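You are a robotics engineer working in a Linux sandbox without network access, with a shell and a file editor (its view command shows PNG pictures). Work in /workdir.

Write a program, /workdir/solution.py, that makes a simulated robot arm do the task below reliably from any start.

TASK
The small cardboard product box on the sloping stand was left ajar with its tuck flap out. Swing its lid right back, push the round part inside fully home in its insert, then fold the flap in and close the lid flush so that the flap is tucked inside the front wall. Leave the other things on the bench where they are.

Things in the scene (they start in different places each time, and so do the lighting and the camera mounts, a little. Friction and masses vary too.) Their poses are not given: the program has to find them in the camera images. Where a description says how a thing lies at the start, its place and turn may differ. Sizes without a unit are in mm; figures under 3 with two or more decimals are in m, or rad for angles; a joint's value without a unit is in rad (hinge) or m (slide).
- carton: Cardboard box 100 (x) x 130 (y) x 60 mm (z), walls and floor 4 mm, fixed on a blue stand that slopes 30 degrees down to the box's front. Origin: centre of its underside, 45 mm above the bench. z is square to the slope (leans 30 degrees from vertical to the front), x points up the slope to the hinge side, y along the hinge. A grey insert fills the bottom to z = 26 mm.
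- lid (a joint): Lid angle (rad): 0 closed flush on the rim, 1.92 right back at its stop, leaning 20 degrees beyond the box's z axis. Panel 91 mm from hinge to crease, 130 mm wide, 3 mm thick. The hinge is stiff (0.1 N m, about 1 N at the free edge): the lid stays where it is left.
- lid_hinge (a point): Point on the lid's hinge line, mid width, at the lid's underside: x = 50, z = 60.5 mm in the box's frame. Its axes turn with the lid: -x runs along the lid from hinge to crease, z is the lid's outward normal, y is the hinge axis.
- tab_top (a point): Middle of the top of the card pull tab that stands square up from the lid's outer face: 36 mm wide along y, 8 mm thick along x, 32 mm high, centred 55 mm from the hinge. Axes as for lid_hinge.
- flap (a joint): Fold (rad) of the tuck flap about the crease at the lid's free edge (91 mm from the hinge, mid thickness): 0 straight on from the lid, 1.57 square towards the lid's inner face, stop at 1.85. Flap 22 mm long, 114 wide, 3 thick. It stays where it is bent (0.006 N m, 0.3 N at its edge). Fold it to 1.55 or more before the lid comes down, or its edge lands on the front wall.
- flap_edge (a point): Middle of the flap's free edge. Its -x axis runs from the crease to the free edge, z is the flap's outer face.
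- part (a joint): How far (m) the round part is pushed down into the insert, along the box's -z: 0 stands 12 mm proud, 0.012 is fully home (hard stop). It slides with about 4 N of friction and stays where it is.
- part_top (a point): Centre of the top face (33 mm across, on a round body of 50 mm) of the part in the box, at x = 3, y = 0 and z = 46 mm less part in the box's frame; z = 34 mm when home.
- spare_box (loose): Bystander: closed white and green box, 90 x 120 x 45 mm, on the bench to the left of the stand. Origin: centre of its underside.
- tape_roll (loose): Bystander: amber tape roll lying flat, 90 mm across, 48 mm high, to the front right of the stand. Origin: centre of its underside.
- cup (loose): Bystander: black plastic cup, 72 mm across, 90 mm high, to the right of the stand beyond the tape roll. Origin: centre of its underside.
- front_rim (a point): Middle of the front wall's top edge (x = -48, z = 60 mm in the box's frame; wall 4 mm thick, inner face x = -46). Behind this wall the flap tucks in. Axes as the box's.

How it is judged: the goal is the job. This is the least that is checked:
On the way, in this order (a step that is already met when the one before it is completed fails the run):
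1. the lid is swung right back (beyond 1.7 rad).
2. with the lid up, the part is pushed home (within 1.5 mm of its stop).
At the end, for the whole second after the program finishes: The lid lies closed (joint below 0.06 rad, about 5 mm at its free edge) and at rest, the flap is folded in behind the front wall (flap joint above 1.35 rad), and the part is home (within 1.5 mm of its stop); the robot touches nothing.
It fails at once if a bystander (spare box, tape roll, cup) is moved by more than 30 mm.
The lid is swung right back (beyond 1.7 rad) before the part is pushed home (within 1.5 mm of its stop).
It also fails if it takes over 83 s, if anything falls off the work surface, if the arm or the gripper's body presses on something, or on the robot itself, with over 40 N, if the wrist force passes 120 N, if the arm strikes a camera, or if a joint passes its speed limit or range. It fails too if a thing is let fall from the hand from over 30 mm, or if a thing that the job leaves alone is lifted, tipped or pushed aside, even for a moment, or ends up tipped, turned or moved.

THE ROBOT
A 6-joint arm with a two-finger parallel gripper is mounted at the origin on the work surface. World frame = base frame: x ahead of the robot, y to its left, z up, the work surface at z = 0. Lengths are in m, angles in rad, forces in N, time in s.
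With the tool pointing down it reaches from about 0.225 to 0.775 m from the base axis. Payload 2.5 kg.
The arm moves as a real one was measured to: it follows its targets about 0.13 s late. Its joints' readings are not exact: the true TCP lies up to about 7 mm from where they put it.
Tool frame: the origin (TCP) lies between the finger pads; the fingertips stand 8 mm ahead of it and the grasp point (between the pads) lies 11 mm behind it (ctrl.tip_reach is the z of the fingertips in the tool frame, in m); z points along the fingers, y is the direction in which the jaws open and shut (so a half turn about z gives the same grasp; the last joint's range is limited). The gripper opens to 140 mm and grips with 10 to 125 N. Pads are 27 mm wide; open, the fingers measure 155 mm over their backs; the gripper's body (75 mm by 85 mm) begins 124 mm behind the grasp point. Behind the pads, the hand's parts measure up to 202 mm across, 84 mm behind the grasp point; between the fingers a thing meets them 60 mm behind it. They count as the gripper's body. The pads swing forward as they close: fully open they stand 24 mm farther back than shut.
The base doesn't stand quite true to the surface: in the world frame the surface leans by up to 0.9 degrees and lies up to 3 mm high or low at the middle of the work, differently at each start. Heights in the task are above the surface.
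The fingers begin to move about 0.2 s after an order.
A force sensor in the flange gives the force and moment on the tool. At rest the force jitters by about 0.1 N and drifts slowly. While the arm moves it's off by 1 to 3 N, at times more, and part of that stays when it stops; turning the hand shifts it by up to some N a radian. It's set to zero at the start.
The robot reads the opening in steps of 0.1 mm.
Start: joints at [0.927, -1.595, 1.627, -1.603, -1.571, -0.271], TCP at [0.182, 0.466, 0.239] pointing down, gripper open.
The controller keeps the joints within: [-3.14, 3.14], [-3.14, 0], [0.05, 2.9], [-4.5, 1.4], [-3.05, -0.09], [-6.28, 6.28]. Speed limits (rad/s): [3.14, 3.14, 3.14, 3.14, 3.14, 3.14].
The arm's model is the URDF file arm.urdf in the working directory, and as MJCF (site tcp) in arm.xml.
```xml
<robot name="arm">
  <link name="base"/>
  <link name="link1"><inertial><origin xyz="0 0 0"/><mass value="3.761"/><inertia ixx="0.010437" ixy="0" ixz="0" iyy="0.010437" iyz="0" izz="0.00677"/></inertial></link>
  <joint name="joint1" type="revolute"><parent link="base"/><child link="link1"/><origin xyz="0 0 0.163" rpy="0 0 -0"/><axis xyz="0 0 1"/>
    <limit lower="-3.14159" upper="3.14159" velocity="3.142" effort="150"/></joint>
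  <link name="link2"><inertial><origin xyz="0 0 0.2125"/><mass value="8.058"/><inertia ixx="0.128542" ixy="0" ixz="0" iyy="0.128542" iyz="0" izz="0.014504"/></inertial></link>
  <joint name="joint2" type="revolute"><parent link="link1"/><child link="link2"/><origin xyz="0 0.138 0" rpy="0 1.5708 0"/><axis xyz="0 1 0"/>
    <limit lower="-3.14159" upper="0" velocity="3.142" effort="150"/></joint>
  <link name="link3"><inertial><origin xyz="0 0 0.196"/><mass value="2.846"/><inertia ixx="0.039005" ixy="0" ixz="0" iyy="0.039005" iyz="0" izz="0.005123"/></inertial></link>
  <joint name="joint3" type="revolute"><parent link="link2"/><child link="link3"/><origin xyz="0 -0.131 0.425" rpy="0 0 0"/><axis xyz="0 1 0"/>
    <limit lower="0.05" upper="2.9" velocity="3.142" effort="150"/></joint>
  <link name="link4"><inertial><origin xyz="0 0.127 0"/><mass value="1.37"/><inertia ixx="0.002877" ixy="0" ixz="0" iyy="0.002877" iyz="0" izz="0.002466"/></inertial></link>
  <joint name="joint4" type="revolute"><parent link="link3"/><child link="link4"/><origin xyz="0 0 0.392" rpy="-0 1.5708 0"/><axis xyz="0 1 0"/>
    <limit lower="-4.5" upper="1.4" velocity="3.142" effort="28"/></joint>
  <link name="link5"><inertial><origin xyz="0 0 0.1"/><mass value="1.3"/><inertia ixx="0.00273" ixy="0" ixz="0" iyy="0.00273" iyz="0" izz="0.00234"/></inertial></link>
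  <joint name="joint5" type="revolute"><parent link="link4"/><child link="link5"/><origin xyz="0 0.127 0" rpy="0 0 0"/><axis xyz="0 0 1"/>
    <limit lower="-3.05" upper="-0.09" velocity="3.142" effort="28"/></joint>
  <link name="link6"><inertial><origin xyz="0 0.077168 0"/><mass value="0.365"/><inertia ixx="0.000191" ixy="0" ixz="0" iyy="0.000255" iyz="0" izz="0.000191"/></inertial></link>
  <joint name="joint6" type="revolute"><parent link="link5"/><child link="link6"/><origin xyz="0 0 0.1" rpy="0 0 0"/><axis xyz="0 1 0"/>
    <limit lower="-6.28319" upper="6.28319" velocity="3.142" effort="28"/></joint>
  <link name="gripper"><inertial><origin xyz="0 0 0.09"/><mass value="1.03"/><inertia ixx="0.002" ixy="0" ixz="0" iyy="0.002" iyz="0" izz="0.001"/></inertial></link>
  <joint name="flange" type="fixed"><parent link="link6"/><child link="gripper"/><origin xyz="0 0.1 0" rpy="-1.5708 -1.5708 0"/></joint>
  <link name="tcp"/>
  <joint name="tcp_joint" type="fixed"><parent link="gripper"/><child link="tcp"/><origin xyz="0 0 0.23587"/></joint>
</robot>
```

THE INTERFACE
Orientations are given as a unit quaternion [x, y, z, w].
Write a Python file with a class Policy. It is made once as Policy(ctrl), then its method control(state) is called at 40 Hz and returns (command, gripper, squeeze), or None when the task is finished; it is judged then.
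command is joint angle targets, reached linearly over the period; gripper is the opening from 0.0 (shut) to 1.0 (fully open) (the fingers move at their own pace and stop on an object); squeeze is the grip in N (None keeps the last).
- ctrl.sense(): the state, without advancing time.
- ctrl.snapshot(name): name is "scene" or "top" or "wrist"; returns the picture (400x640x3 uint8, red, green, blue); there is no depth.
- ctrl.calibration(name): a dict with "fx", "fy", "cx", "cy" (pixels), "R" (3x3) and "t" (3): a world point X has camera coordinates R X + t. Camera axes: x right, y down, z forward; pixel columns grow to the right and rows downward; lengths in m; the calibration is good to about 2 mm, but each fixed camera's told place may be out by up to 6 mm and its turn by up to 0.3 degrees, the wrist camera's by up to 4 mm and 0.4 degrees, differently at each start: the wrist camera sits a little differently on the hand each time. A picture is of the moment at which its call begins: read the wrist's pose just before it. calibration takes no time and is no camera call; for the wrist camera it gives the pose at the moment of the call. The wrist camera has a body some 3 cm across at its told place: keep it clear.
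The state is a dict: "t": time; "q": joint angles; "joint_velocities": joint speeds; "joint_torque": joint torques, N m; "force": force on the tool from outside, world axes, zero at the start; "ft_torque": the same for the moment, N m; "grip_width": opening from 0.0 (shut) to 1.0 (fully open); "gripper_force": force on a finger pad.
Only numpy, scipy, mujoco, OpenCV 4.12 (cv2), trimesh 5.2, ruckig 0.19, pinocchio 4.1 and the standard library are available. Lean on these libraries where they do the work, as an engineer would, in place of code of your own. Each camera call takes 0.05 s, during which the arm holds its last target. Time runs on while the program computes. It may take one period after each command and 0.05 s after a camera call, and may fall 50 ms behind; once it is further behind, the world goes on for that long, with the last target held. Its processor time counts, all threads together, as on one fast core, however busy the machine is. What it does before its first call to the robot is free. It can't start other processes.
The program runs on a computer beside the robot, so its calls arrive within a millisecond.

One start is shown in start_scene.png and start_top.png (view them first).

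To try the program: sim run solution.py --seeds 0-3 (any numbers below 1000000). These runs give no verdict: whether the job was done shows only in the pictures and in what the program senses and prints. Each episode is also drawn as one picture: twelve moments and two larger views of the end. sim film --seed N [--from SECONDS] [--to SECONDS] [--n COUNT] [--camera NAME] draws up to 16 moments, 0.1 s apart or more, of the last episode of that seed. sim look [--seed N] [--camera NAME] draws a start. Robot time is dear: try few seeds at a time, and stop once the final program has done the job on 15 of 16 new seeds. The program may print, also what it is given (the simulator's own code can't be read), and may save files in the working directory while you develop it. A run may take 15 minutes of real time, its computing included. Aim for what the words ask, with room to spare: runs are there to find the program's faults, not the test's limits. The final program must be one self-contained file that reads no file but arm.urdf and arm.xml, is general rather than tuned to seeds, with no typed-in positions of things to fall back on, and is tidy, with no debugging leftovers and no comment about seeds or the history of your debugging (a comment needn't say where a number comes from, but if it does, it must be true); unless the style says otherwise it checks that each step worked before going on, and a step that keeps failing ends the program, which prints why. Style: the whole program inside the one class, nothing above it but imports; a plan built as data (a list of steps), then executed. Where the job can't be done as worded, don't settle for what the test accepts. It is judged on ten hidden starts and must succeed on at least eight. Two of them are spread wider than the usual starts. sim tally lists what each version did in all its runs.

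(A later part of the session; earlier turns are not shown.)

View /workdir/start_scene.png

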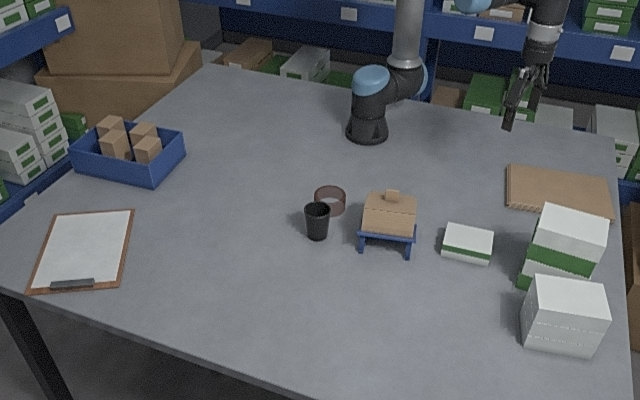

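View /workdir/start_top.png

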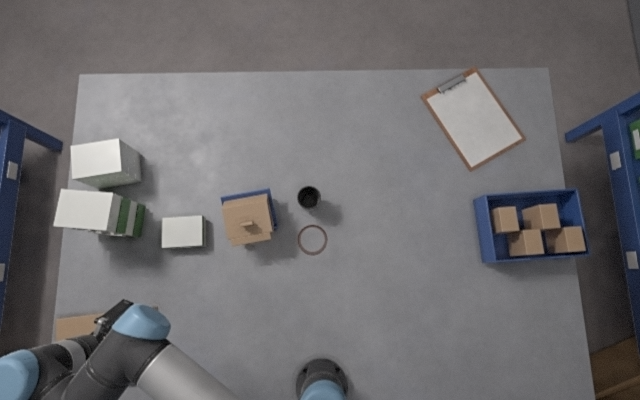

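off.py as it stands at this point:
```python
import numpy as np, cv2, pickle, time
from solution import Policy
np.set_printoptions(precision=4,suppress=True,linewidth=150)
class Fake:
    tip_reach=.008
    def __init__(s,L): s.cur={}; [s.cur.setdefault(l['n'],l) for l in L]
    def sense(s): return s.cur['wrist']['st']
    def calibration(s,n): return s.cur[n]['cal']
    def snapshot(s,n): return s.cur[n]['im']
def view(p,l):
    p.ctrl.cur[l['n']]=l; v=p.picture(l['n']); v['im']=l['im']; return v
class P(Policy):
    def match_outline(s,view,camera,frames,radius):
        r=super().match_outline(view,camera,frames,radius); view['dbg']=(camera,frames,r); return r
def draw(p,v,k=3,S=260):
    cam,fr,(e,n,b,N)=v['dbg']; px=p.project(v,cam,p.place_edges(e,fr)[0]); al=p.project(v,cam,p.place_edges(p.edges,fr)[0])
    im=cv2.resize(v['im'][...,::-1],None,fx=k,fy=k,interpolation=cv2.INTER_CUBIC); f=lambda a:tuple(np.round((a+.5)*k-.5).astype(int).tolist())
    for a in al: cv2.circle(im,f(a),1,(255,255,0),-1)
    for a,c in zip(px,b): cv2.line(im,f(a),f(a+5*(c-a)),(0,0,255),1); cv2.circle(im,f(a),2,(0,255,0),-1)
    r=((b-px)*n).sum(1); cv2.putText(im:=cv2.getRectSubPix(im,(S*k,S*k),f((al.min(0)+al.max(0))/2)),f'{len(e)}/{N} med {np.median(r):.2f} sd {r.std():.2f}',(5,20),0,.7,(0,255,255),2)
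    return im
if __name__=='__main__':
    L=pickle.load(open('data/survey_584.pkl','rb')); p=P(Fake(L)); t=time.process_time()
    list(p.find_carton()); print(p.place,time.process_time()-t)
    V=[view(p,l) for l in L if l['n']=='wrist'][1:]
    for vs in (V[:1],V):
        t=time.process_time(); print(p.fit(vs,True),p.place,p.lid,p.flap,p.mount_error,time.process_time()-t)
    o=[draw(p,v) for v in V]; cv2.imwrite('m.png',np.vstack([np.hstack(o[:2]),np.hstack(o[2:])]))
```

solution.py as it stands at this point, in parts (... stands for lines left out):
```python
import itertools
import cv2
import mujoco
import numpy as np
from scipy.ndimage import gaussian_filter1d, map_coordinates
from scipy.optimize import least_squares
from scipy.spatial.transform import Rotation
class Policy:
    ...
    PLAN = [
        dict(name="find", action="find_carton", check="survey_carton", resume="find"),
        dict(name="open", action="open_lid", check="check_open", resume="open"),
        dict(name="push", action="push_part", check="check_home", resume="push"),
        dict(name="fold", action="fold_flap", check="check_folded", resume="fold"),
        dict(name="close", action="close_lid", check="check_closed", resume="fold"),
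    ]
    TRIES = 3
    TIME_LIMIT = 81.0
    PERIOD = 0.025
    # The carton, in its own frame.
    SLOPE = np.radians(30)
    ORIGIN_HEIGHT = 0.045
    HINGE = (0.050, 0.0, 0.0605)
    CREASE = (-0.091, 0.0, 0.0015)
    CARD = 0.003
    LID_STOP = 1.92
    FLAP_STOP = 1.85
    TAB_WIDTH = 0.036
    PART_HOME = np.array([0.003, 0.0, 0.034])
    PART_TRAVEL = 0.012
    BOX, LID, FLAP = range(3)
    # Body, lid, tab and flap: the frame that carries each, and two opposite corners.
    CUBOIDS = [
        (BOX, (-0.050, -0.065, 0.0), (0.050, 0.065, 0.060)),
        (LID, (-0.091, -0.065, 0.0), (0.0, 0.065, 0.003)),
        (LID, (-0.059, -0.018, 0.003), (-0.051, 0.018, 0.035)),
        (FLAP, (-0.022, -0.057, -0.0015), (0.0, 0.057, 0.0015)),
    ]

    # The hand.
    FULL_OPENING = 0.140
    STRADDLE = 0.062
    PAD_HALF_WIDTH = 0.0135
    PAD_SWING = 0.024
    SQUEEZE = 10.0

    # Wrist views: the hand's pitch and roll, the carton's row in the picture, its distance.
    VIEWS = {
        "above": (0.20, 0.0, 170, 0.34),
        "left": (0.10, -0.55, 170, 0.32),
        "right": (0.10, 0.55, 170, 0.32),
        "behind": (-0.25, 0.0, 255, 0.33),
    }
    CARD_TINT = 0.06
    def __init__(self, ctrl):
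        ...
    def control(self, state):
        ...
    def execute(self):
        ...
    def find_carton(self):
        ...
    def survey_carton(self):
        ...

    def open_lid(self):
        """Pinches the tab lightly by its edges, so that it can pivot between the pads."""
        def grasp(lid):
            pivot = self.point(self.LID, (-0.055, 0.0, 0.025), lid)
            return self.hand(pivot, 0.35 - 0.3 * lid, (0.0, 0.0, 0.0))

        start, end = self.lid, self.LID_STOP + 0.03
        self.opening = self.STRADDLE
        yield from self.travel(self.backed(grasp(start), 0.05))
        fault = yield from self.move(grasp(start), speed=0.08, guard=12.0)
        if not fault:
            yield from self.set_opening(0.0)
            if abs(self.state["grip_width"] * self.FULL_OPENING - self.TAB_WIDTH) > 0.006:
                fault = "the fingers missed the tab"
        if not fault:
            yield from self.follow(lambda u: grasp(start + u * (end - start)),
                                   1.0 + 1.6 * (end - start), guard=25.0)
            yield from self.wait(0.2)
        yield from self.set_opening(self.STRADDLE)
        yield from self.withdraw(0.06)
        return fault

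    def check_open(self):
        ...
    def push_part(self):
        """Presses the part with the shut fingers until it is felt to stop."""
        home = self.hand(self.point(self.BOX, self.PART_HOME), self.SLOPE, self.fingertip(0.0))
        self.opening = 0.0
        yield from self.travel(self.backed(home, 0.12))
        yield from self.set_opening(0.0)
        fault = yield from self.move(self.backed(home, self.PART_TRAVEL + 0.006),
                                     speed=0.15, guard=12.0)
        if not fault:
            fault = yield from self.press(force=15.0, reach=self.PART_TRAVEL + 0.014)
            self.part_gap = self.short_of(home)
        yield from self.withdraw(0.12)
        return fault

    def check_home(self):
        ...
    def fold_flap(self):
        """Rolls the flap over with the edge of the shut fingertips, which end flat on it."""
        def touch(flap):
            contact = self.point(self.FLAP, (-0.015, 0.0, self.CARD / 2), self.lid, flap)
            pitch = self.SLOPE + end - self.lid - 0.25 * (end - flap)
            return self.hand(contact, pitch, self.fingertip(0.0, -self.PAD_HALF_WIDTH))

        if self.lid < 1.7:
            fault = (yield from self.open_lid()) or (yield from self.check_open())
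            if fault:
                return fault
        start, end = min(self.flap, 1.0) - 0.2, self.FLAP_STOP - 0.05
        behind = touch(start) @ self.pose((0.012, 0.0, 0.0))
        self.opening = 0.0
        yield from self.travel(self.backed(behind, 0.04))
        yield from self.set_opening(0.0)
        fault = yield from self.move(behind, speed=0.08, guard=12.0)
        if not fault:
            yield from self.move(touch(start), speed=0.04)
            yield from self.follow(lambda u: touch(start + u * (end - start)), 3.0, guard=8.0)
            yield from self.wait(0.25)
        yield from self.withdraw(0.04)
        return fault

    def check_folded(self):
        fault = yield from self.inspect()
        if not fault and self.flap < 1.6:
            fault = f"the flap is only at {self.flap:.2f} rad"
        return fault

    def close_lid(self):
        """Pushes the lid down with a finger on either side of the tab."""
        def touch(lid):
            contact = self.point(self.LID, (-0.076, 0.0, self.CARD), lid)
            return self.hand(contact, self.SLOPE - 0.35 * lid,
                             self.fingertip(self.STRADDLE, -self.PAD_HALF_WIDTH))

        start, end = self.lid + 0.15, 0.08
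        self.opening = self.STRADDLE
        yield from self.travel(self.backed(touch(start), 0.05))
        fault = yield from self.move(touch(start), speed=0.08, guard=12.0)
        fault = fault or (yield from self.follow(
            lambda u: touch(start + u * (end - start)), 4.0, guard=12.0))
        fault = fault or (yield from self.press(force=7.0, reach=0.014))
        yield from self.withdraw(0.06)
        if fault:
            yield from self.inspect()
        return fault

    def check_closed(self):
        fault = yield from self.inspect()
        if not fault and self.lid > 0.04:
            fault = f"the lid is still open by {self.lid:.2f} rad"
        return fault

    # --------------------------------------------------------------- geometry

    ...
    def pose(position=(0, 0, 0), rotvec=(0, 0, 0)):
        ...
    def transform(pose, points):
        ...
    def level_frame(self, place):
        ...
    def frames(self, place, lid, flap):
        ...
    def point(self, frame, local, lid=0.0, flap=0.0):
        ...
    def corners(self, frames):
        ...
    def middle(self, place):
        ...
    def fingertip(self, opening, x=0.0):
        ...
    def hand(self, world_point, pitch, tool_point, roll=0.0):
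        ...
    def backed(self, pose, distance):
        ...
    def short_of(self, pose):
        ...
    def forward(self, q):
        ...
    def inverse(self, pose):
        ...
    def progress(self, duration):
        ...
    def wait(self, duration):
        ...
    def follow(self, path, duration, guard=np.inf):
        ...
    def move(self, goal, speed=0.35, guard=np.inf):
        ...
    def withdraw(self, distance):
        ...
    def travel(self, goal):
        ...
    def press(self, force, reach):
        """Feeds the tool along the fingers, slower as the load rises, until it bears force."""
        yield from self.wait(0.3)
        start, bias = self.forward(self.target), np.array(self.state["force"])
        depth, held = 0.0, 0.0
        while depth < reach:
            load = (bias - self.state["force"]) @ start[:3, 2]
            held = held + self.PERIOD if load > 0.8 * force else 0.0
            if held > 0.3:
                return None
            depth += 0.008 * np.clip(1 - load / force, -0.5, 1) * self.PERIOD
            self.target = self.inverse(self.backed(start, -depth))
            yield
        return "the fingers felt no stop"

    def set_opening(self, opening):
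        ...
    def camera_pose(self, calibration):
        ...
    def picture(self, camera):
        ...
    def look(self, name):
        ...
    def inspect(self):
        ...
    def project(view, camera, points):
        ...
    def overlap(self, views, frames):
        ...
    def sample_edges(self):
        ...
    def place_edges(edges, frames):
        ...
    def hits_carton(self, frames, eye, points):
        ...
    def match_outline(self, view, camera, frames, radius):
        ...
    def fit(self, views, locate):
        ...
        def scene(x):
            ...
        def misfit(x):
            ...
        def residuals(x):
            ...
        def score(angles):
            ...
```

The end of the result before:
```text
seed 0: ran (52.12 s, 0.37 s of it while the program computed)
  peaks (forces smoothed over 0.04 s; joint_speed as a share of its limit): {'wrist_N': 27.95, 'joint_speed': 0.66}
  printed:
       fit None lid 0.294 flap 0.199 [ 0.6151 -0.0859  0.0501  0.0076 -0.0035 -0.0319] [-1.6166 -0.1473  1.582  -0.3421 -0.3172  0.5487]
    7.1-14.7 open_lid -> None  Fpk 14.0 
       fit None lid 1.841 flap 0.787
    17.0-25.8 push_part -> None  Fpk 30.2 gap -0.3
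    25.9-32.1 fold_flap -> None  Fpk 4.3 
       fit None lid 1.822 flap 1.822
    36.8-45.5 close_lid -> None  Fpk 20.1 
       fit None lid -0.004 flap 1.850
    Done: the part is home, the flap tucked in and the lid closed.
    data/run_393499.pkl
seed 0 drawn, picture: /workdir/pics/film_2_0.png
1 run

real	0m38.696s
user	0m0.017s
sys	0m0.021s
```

```bash
cd /workdir; cat > rep.py <<'E'
import sys
from off import *
def replay(f,cls=P):
    D=pickle.load(open(f,'rb')); L=D['log']; p=cls(Fake(L)); o=[]
    for F in D['fits']:
        p.place,p.lid,p.flap,p.mount_error=F['pre']; V=[view(p,l) for l in L[F['end']-F['n']:F['end']]]
        r=p.fit(V,F['locate']); print(r,p.lid,p.flap)
        if F['n']>1: o+=[draw(p,v,2,250) for v in V]
    while len(o)%4: o.append(o[0]*0)
    cv2.imwrite('m.png',np.vstack([np.hstack(o[i:i+4]) for i in range(0,len(o),4)]))
    return D,p
def plot(D,p,name='m2.png'):
    t=np.array([s['t'] for s,_ in D['tr']]); R=p.level_frame(D['place'])[:3,:3]; F=np.array([s['force'] for s,_ in D['tr']])@R
    W=1900; im=np.full((700,W,3),255,np.uint8); X=lambda t:(t/D['tr'][-1][0]['t']*W)
    for f in range(-30,31,5): cv2.line(im,(0,350-f*10),(W,350-f*10),(220,)*3); cv2.putText(im,str(f),(0,350-f*10),0,.4,0)
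    for k in range(0,int(t[-1]),2): cv2.putText(im,str(k),(int(X(k)),695),0,.4,0)
    for te,n in D['ev']: cv2.line(im,(int(X(te)),0),(int(X(te)),700),(150,)*3); cv2.putText(im,n,(int(X(te)),15+15*('check' in n)),0,.5,0)
    for y,c in [(F[:,0],(0,0,255)),(F[:,1],(0,160,0)),(F[:,2],(255,0,0)),(np.array([s['grip_width']*14-33 for s,_ in D['tr']]),(0,0,0)),(np.array([s['gripper_force']-33 for s,_ in D['tr']]),(200,0,200))]:
        cv2.polylines(im,[np.c_[X(t),350-y*10].astype(np.int32)],False,c)
    cv2.imwrite(name,im)
if __name__=='__main__': plot(*replay(sys.argv[1]))
E
python3 rep.py data/run_393499.pkl; sim film --seed 0 --from 9 --to 46 --n 16 --camera wrist
```

View /workdir/m.png

View /workdir/m2.png

View /workdir/pics/film_2_0.png

```text
None 0.30584594951581495 0.2203779681250614
None 0.29439991561509815 0.19866811951906788
None 1.8412919866296007 0.7869943743135152
None 1.8223272326266562 1.8218186840535922
None -0.004492804715566354 1.85
picture: /workdir/pics/part_0_0.png
```

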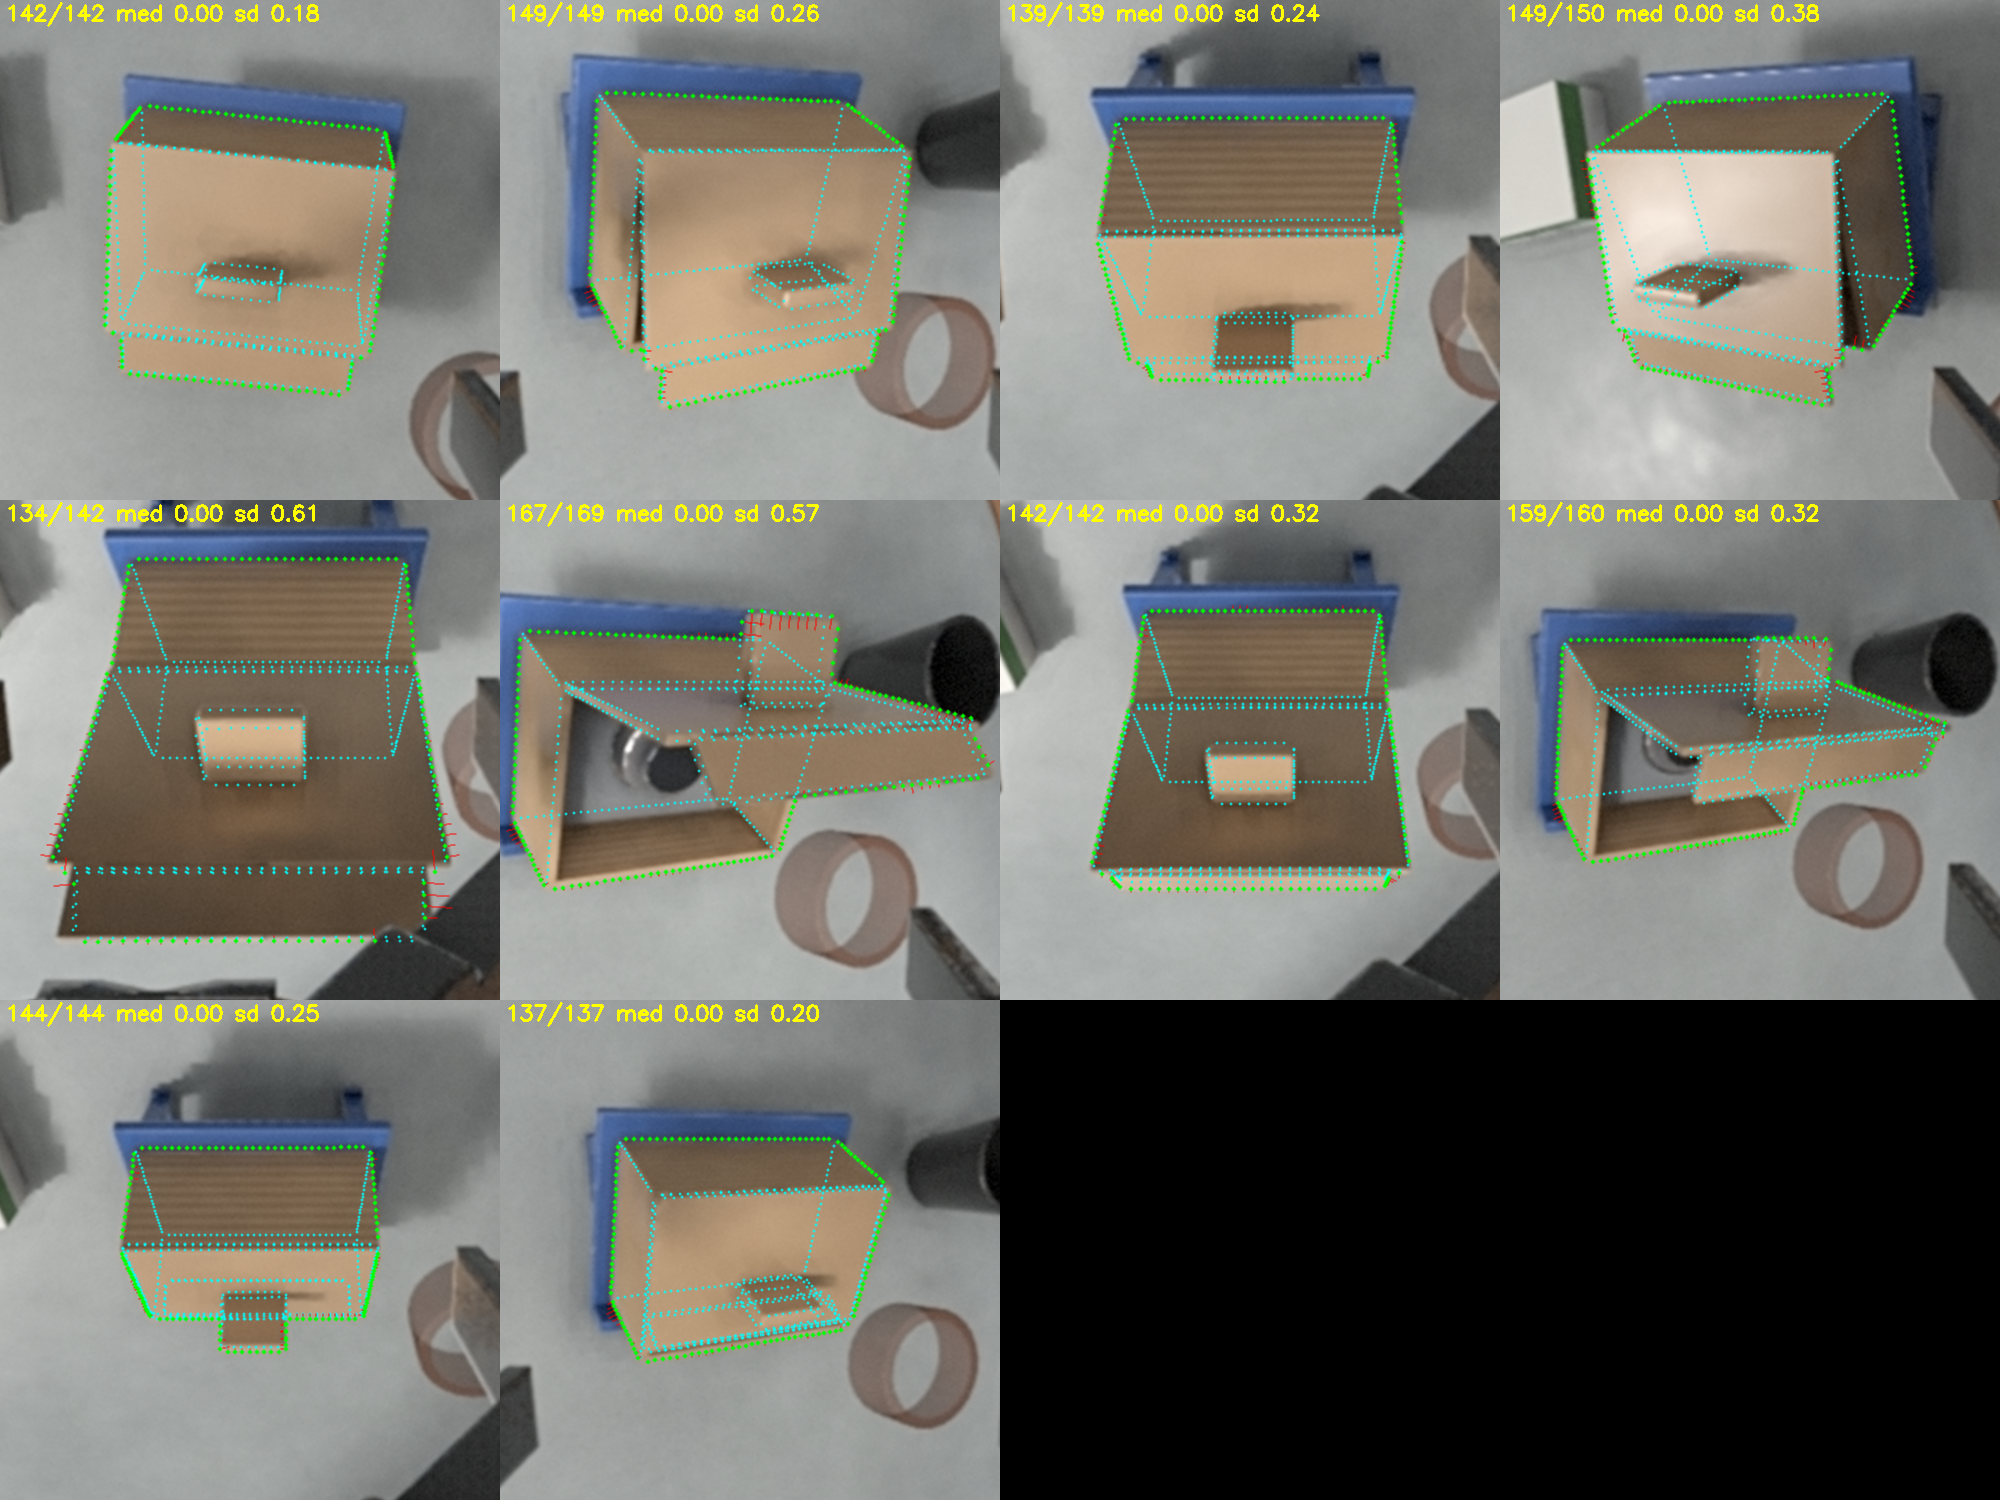

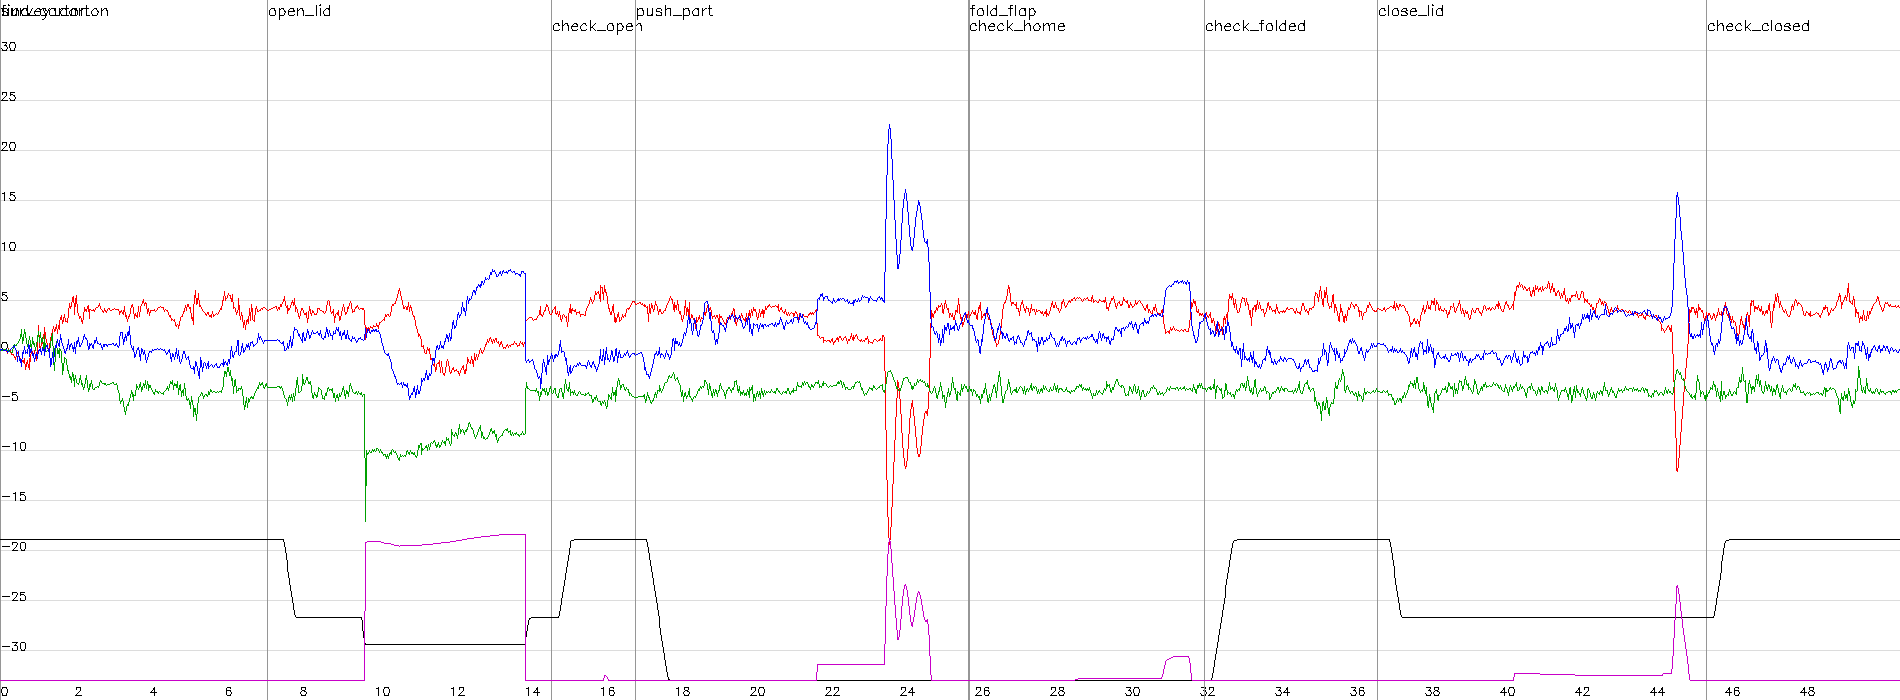

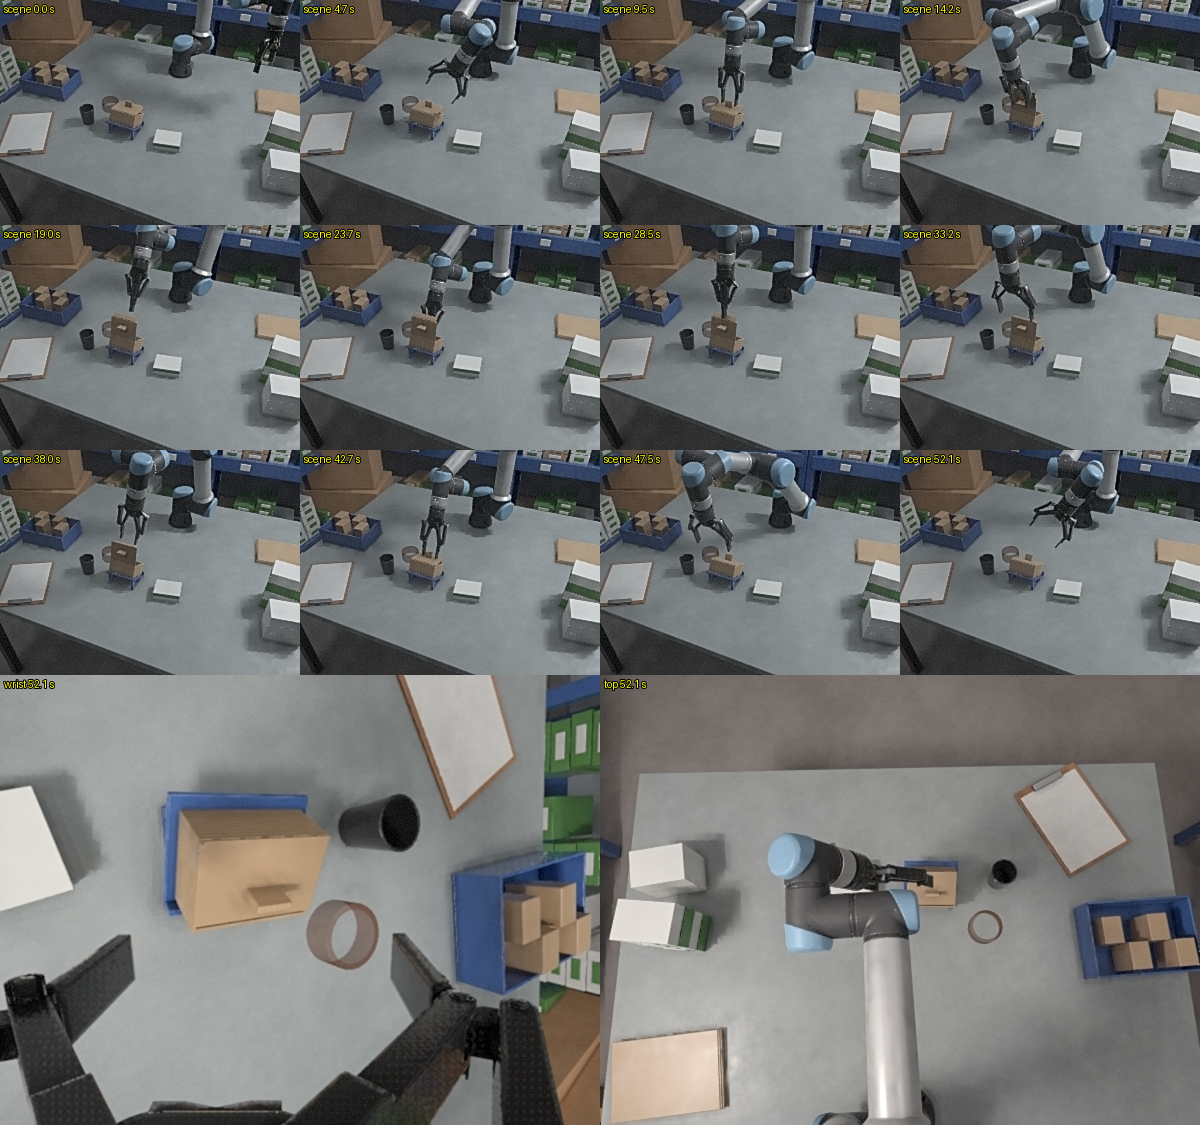

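```bash
cd /workdir; python3 - <<'E'
s=open('solution.py').read()
def rep(a,b):
    global s
    assert s.count(a)==1,a
    s=s.replace(a,b)
rep("""        start, end = self.lid, self.LID_STOP + 0.03
""","""        # The tab creeps in the pinch, so the hand goes a little beyond the lid's stop.
        start, end = self.lid, self.LID_STOP + 0.12
""")
rep("""guard=25.0)
            yield from self.wait(0.2)
""","""guard=20.0)
            yield from self.wait(0.2)
            self.lid = self.LID_STOP
""")
rep("depth += 0.008 * np.clip(1 - load / force, -0.5, 1) * self.PERIOD","depth += self.ADMITTANCE * np.clip(force - load, -force, force) * self.PERIOD")
rep("""    SQUEEZE = 10.0
""","""    SQUEEZE = 10.0
    ADMITTANCE = 3.5e-4
""")
rep("self.lid + 0.15, 0.08","self.lid + 0.15, 0.06")
rep("force=7.0, reach=0.014","force=8.0, reach=0.012")
rep("self.PART_TRAVEL + 0.006","self.PART_TRAVEL + 0.005")
rep("""            fault = f"the lid is still open by {self.lid:.2f} rad"
""","""            fault = f"the lid is still open by {self.lid:.2f} rad"
        # Under a closed lid the flap is either hidden inside or lies nearly flat on the rim.
        if not fault and self.flap < 0.45:
            fault = "the flap lies outside the front wall"
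""")
rep("""        if self.lid < 1.7:
""","""        if self.flap >= self.FLAP_FOLDED:
            return None
        if self.lid < 1.7:
""")
rep("self.flap < 1.6:","self.flap < self.FLAP_FOLDED:")
rep("""    FLAP_STOP = 1.85
""","""    FLAP_STOP = 1.85
    FLAP_FOLDED = 1.62
""")
open('solution.py','w').write(s)
E
cat > kin.py <<'E'
from off import *
import itertools,sys,io,contextlib
L=pickle.load(open('data/survey_584.pkl','rb'))
class K(Policy):
    def find_carton(s):
        yield; s.place=s.truth; s.lid=.3; s.flap=.2; s.seq=iter([(.3,.2),(.3,.2),(1.92,.2),(1.92,1.8),(0,1.85)])
    def picture(s,c): return None
    def fit(s,v,locate): s.lid,s.flap=next(s.seq)
    def look(s,n): s.where=n+str(s.lid); r=yield from super().look(n); s.where='after '+s.where; return r
    def set_opening(s,o): s.opening=o; yield
    def press(s,force,reach): yield from s.move(s.backed(s.forward(s.target),.008-reach))
def one(a):
    x,y,yaw=a
    p=K(Fake(L)); p.truth=np.array([x,y,.045,0,0,np.radians(yaw)]); Q=[]; t=0; o=io.StringIO()
    with contextlib.redirect_stdout(o):
        while (r:=p.control(dict(t=t,q=p.target,force=np.zeros(3),grip_width=36/140,gripper_force=0))) is not None: Q.append(r[0]); t+=.025
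    Q=np.array(Q); return f"{a} {o.getvalue()[:5]} {p.where} t {t:.0f} v {np.abs(np.diff(Q,axis=0)).max()*40:.2f} q3 {Q[:,2].min():.2f} {Q[:,2].max():.2f} q4 {Q[:,3].min():.2f} {Q[:,3].max():.2f} q5 {Q[:,4].min():.2f} {Q[:,4].max():.2f}"
if __name__=='__main__':
    from multiprocessing import Pool
    print('\n'.join(Pool(4).map(one,list(itertools.product((.43,.5,.66,.73),(-.28,0,.3),(-55,0,55))))))
E
OMP_NUM_THREADS=1 python3 kin.py
time (for s in $(seq 100 169); do sim look --seed $s --camera top; done > looks.txt); tail -1 looks.txt
python3 - <<'E'
import cv2,numpy as np
o=[]
for i,l in enumerate(open('looks.txt')):
    im=cv2.imread(l.split()[1]); f=im[...,::-1].astype(np.float32); b=f.sum(2); w=f[...,0]-f[...,2]; w-=b*np.median(w/(b+1)); m=(w>.06*(b+60)).astype(np.uint8)
    m=cv2.morphologyEx(m,cv2.MORPH_OPEN,np.ones((7,7),np.uint8)); cv2.drawContours(im,cv2.findContours(m,cv2.RETR_LIST,1)[0],-1,(0,255,0),1)
    c=im[110:290,190:430].copy(); cv2.putText(c,str(100+i),(2,14),0,.5,(0,255,255)); o.append(c)
o+=[o[0]*0]*2
cv2.imwrite('m.png',np.vstack([np.hstack(o[i:i+8]) for i in range(0,72,8)]))
E
```

View /workdir/m.png

```text
(0.43, -0.28, -55) Done: after left1.92 t 48 v 1.75 q3 1.00 2.44 q4 -2.81 -1.15 q5 -2.07 -1.04
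(0.43, -0.28, 0) Done: after left1.92 t 47 v 2.19 q3 1.06 2.36 q4 -2.39 -1.19 q5 -2.01 -1.06
(0.43, -0.28, 55) Done: after left1.92 t 47 v 2.08 q3 0.83 2.33 q4 -2.18 -0.94 q5 -1.83 -1.14
(0.43, 0, -55) Done: after left1.92 t 48 v 2.15 q3 1.20 2.40 q4 -2.52 -1.04 q5 -2.05 -1.01
(0.43, 0, 0) Done: after left1.92 t 46 v 2.18 q3 1.26 2.65 q4 -2.53 -1.23 q5 -2.13 -1.18
(0.43, 0, 55) Done: after left1.92 t 46 v 1.85 q3 1.41 2.48 q4 -2.13 -1.13 q5 -1.79 -1.06
(0.43, 0.3, -55) Done: after left1.92 t 48 v 2.00 q3 0.32 2.33 q4 -2.45 -0.61 q5 -2.09 -1.34
(0.43, 0.3, 0) Done: after left1.92 t 46 v 1.65 q3 1.01 2.34 q4 -2.75 -1.15 q5 -2.01 -1.01
(0.43, 0.3, 55) Done: after left1.92 t 45 v 1.85 q3 0.95 2.41 q4 -2.57 -1.17 q5 -2.09 -1.11
(0.5, -0.28, -55) Done: after left1.92 t 48 v 1.98 q3 0.73 2.29 q4 -2.81 -1.07 q5 -2.06 -1.02
(0.5, -0.28, 0) Done: after left1.92 t 47 v 2.05 q3 0.77 2.25 q4 -2.52 -1.12 q5 -2.03 -1.09
(0.5, -0.28, 55) Done: after left1.92 t 48 v 2.20 q3 0.45 2.26 q4 -2.36 -0.77 q5 -1.83 -1.10
(0.5, 0, -55) Done: after left1.92 t 48 v 1.61 q3 0.95 2.34 q4 -2.54 -0.97 q5 -2.04 -1.06
(0.5, 0, 0) Done: after left1.92 t 46 v 1.79 q3 1.01 2.52 q4 -2.73 -1.16 q5 -2.13 -1.14
(0.5, 0, 55) Done: after left1.92 t 47 v 1.76 q3 1.19 2.40 q4 -2.35 -1.08 q5 -1.79 -1.05
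(0.5, 0.3, -55) Givin left1.92 t 18 v 2.20 q3 0.10 2.24 q4 -2.51 -0.60 q5 -1.83 -1.34
(0.5, 0.3, 0) Done: after left1.92 t 46 v 1.95 q3 0.71 2.23 q4 -2.78 -1.06 q5 -2.04 -1.01
(0.5, 0.3, 55) Done: after left1.92 t 46 v 2.08 q3 0.68 2.26 q4 -2.59 -1.08 q5 -2.07 -1.12
(0.66, -0.28, -55) Givin after right0.3 t 15 v 2.19 q3 0.15 1.91 q4 -2.15 -0.91 q5 -2.04 -1.02
(0.66, -0.28, 0) Givin behind0.3 t 6 v 2.16 q3 0.09 1.96 q4 -2.19 -0.93 q5 -2.06 -1.44
(0.66, -0.28, 55) Givin right0.3 t 7 v 2.17 q3 0.29 1.97 q4 -2.53 -0.99 q5 -1.82 -1.37
(0.66, 0, -55) Givin left1.92 t 18 v 2.18 q3 0.13 2.09 q4 -2.31 -0.80 q5 -1.91 -1.14
(0.66, 0, 0) Givin behind1.92 t 14 v 1.90 q3 0.13 1.86 q4 -2.22 -0.82 q5 -2.13 -1.07
(0.66, 0, 55) Done: after left1.92 t 48 v 2.20 q3 0.23 2.10 q4 -2.53 -0.69 q5 -1.79 -1.05
(0.66, 0.3, -55) Givin left0.3 t 4 v 2.05 q3 0.34 1.63 q4 -1.69 -1.04 q5 -1.77 -1.57
(0.66, 0.3, 0) Givin behind0.3 t 4 v 2.09 q3 0.16 1.67 q4 -1.87 -0.95 q5 -2.08 -1.57
(0.66, 0.3, 55) Givin behind0.3 t 5 v 2.14 q3 0.13 1.77 q4 -2.30 -0.97 q5 -2.00 -1.42
(0.73, -0.28, -55) Givin left0.3 t 5 v 2.12 q3 0.22 1.86 q4 -1.84 -1.00 q5 -2.00 -1.57
(0.73, -0.28, 0) Givin behind0.3 t 6 v 2.19 q3 0.13 1.92 q4 -2.12 -1.07 q5 -2.07 -1.45
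(0.73, -0.28, 55) Givin right0.3 t 7 v 2.19 q3 0.14 1.90 q4 -2.52 -1.07 q5 -1.81 -1.37
(0.73, 0, -55) Givin left0.3 t 5 v 2.11 q3 0.18 1.73 q4 -1.78 -0.90 q5 -1.88 -1.57
(0.73, 0, 0) Givin behind0.3 t 5 v 2.16 q3 0.21 1.81 q4 -1.90 -1.01 q5 -2.13 -1.53
(0.73, 0, 55) Givin right0.3 t 7 v 2.20 q3 0.18 1.93 q4 -2.53 -0.94 q5 -1.78 -1.38
(0.73, 0.3, -55) Givin left0.3 t 4 v 2.09 q3 0.17 1.63 q4 -1.69 -1.07 q5 -1.77 -1.57
(0.73, 0.3, 0) Givin behind0.3 t 4 v 2.06 q3 0.17 1.64 q4 -1.83 -1.03 q5 -2.09 -1.57
(0.73, 0.3, 55) Givin behind0.3 t 5 v 2.03 q3 0.34 1.66 q4 -2.30 -1.21 q5 -1.98 -1.42
picture: /workdir/pics/look_84.png

real	2m1.498s
user	0m1.853s
sys	0m0.536s
```

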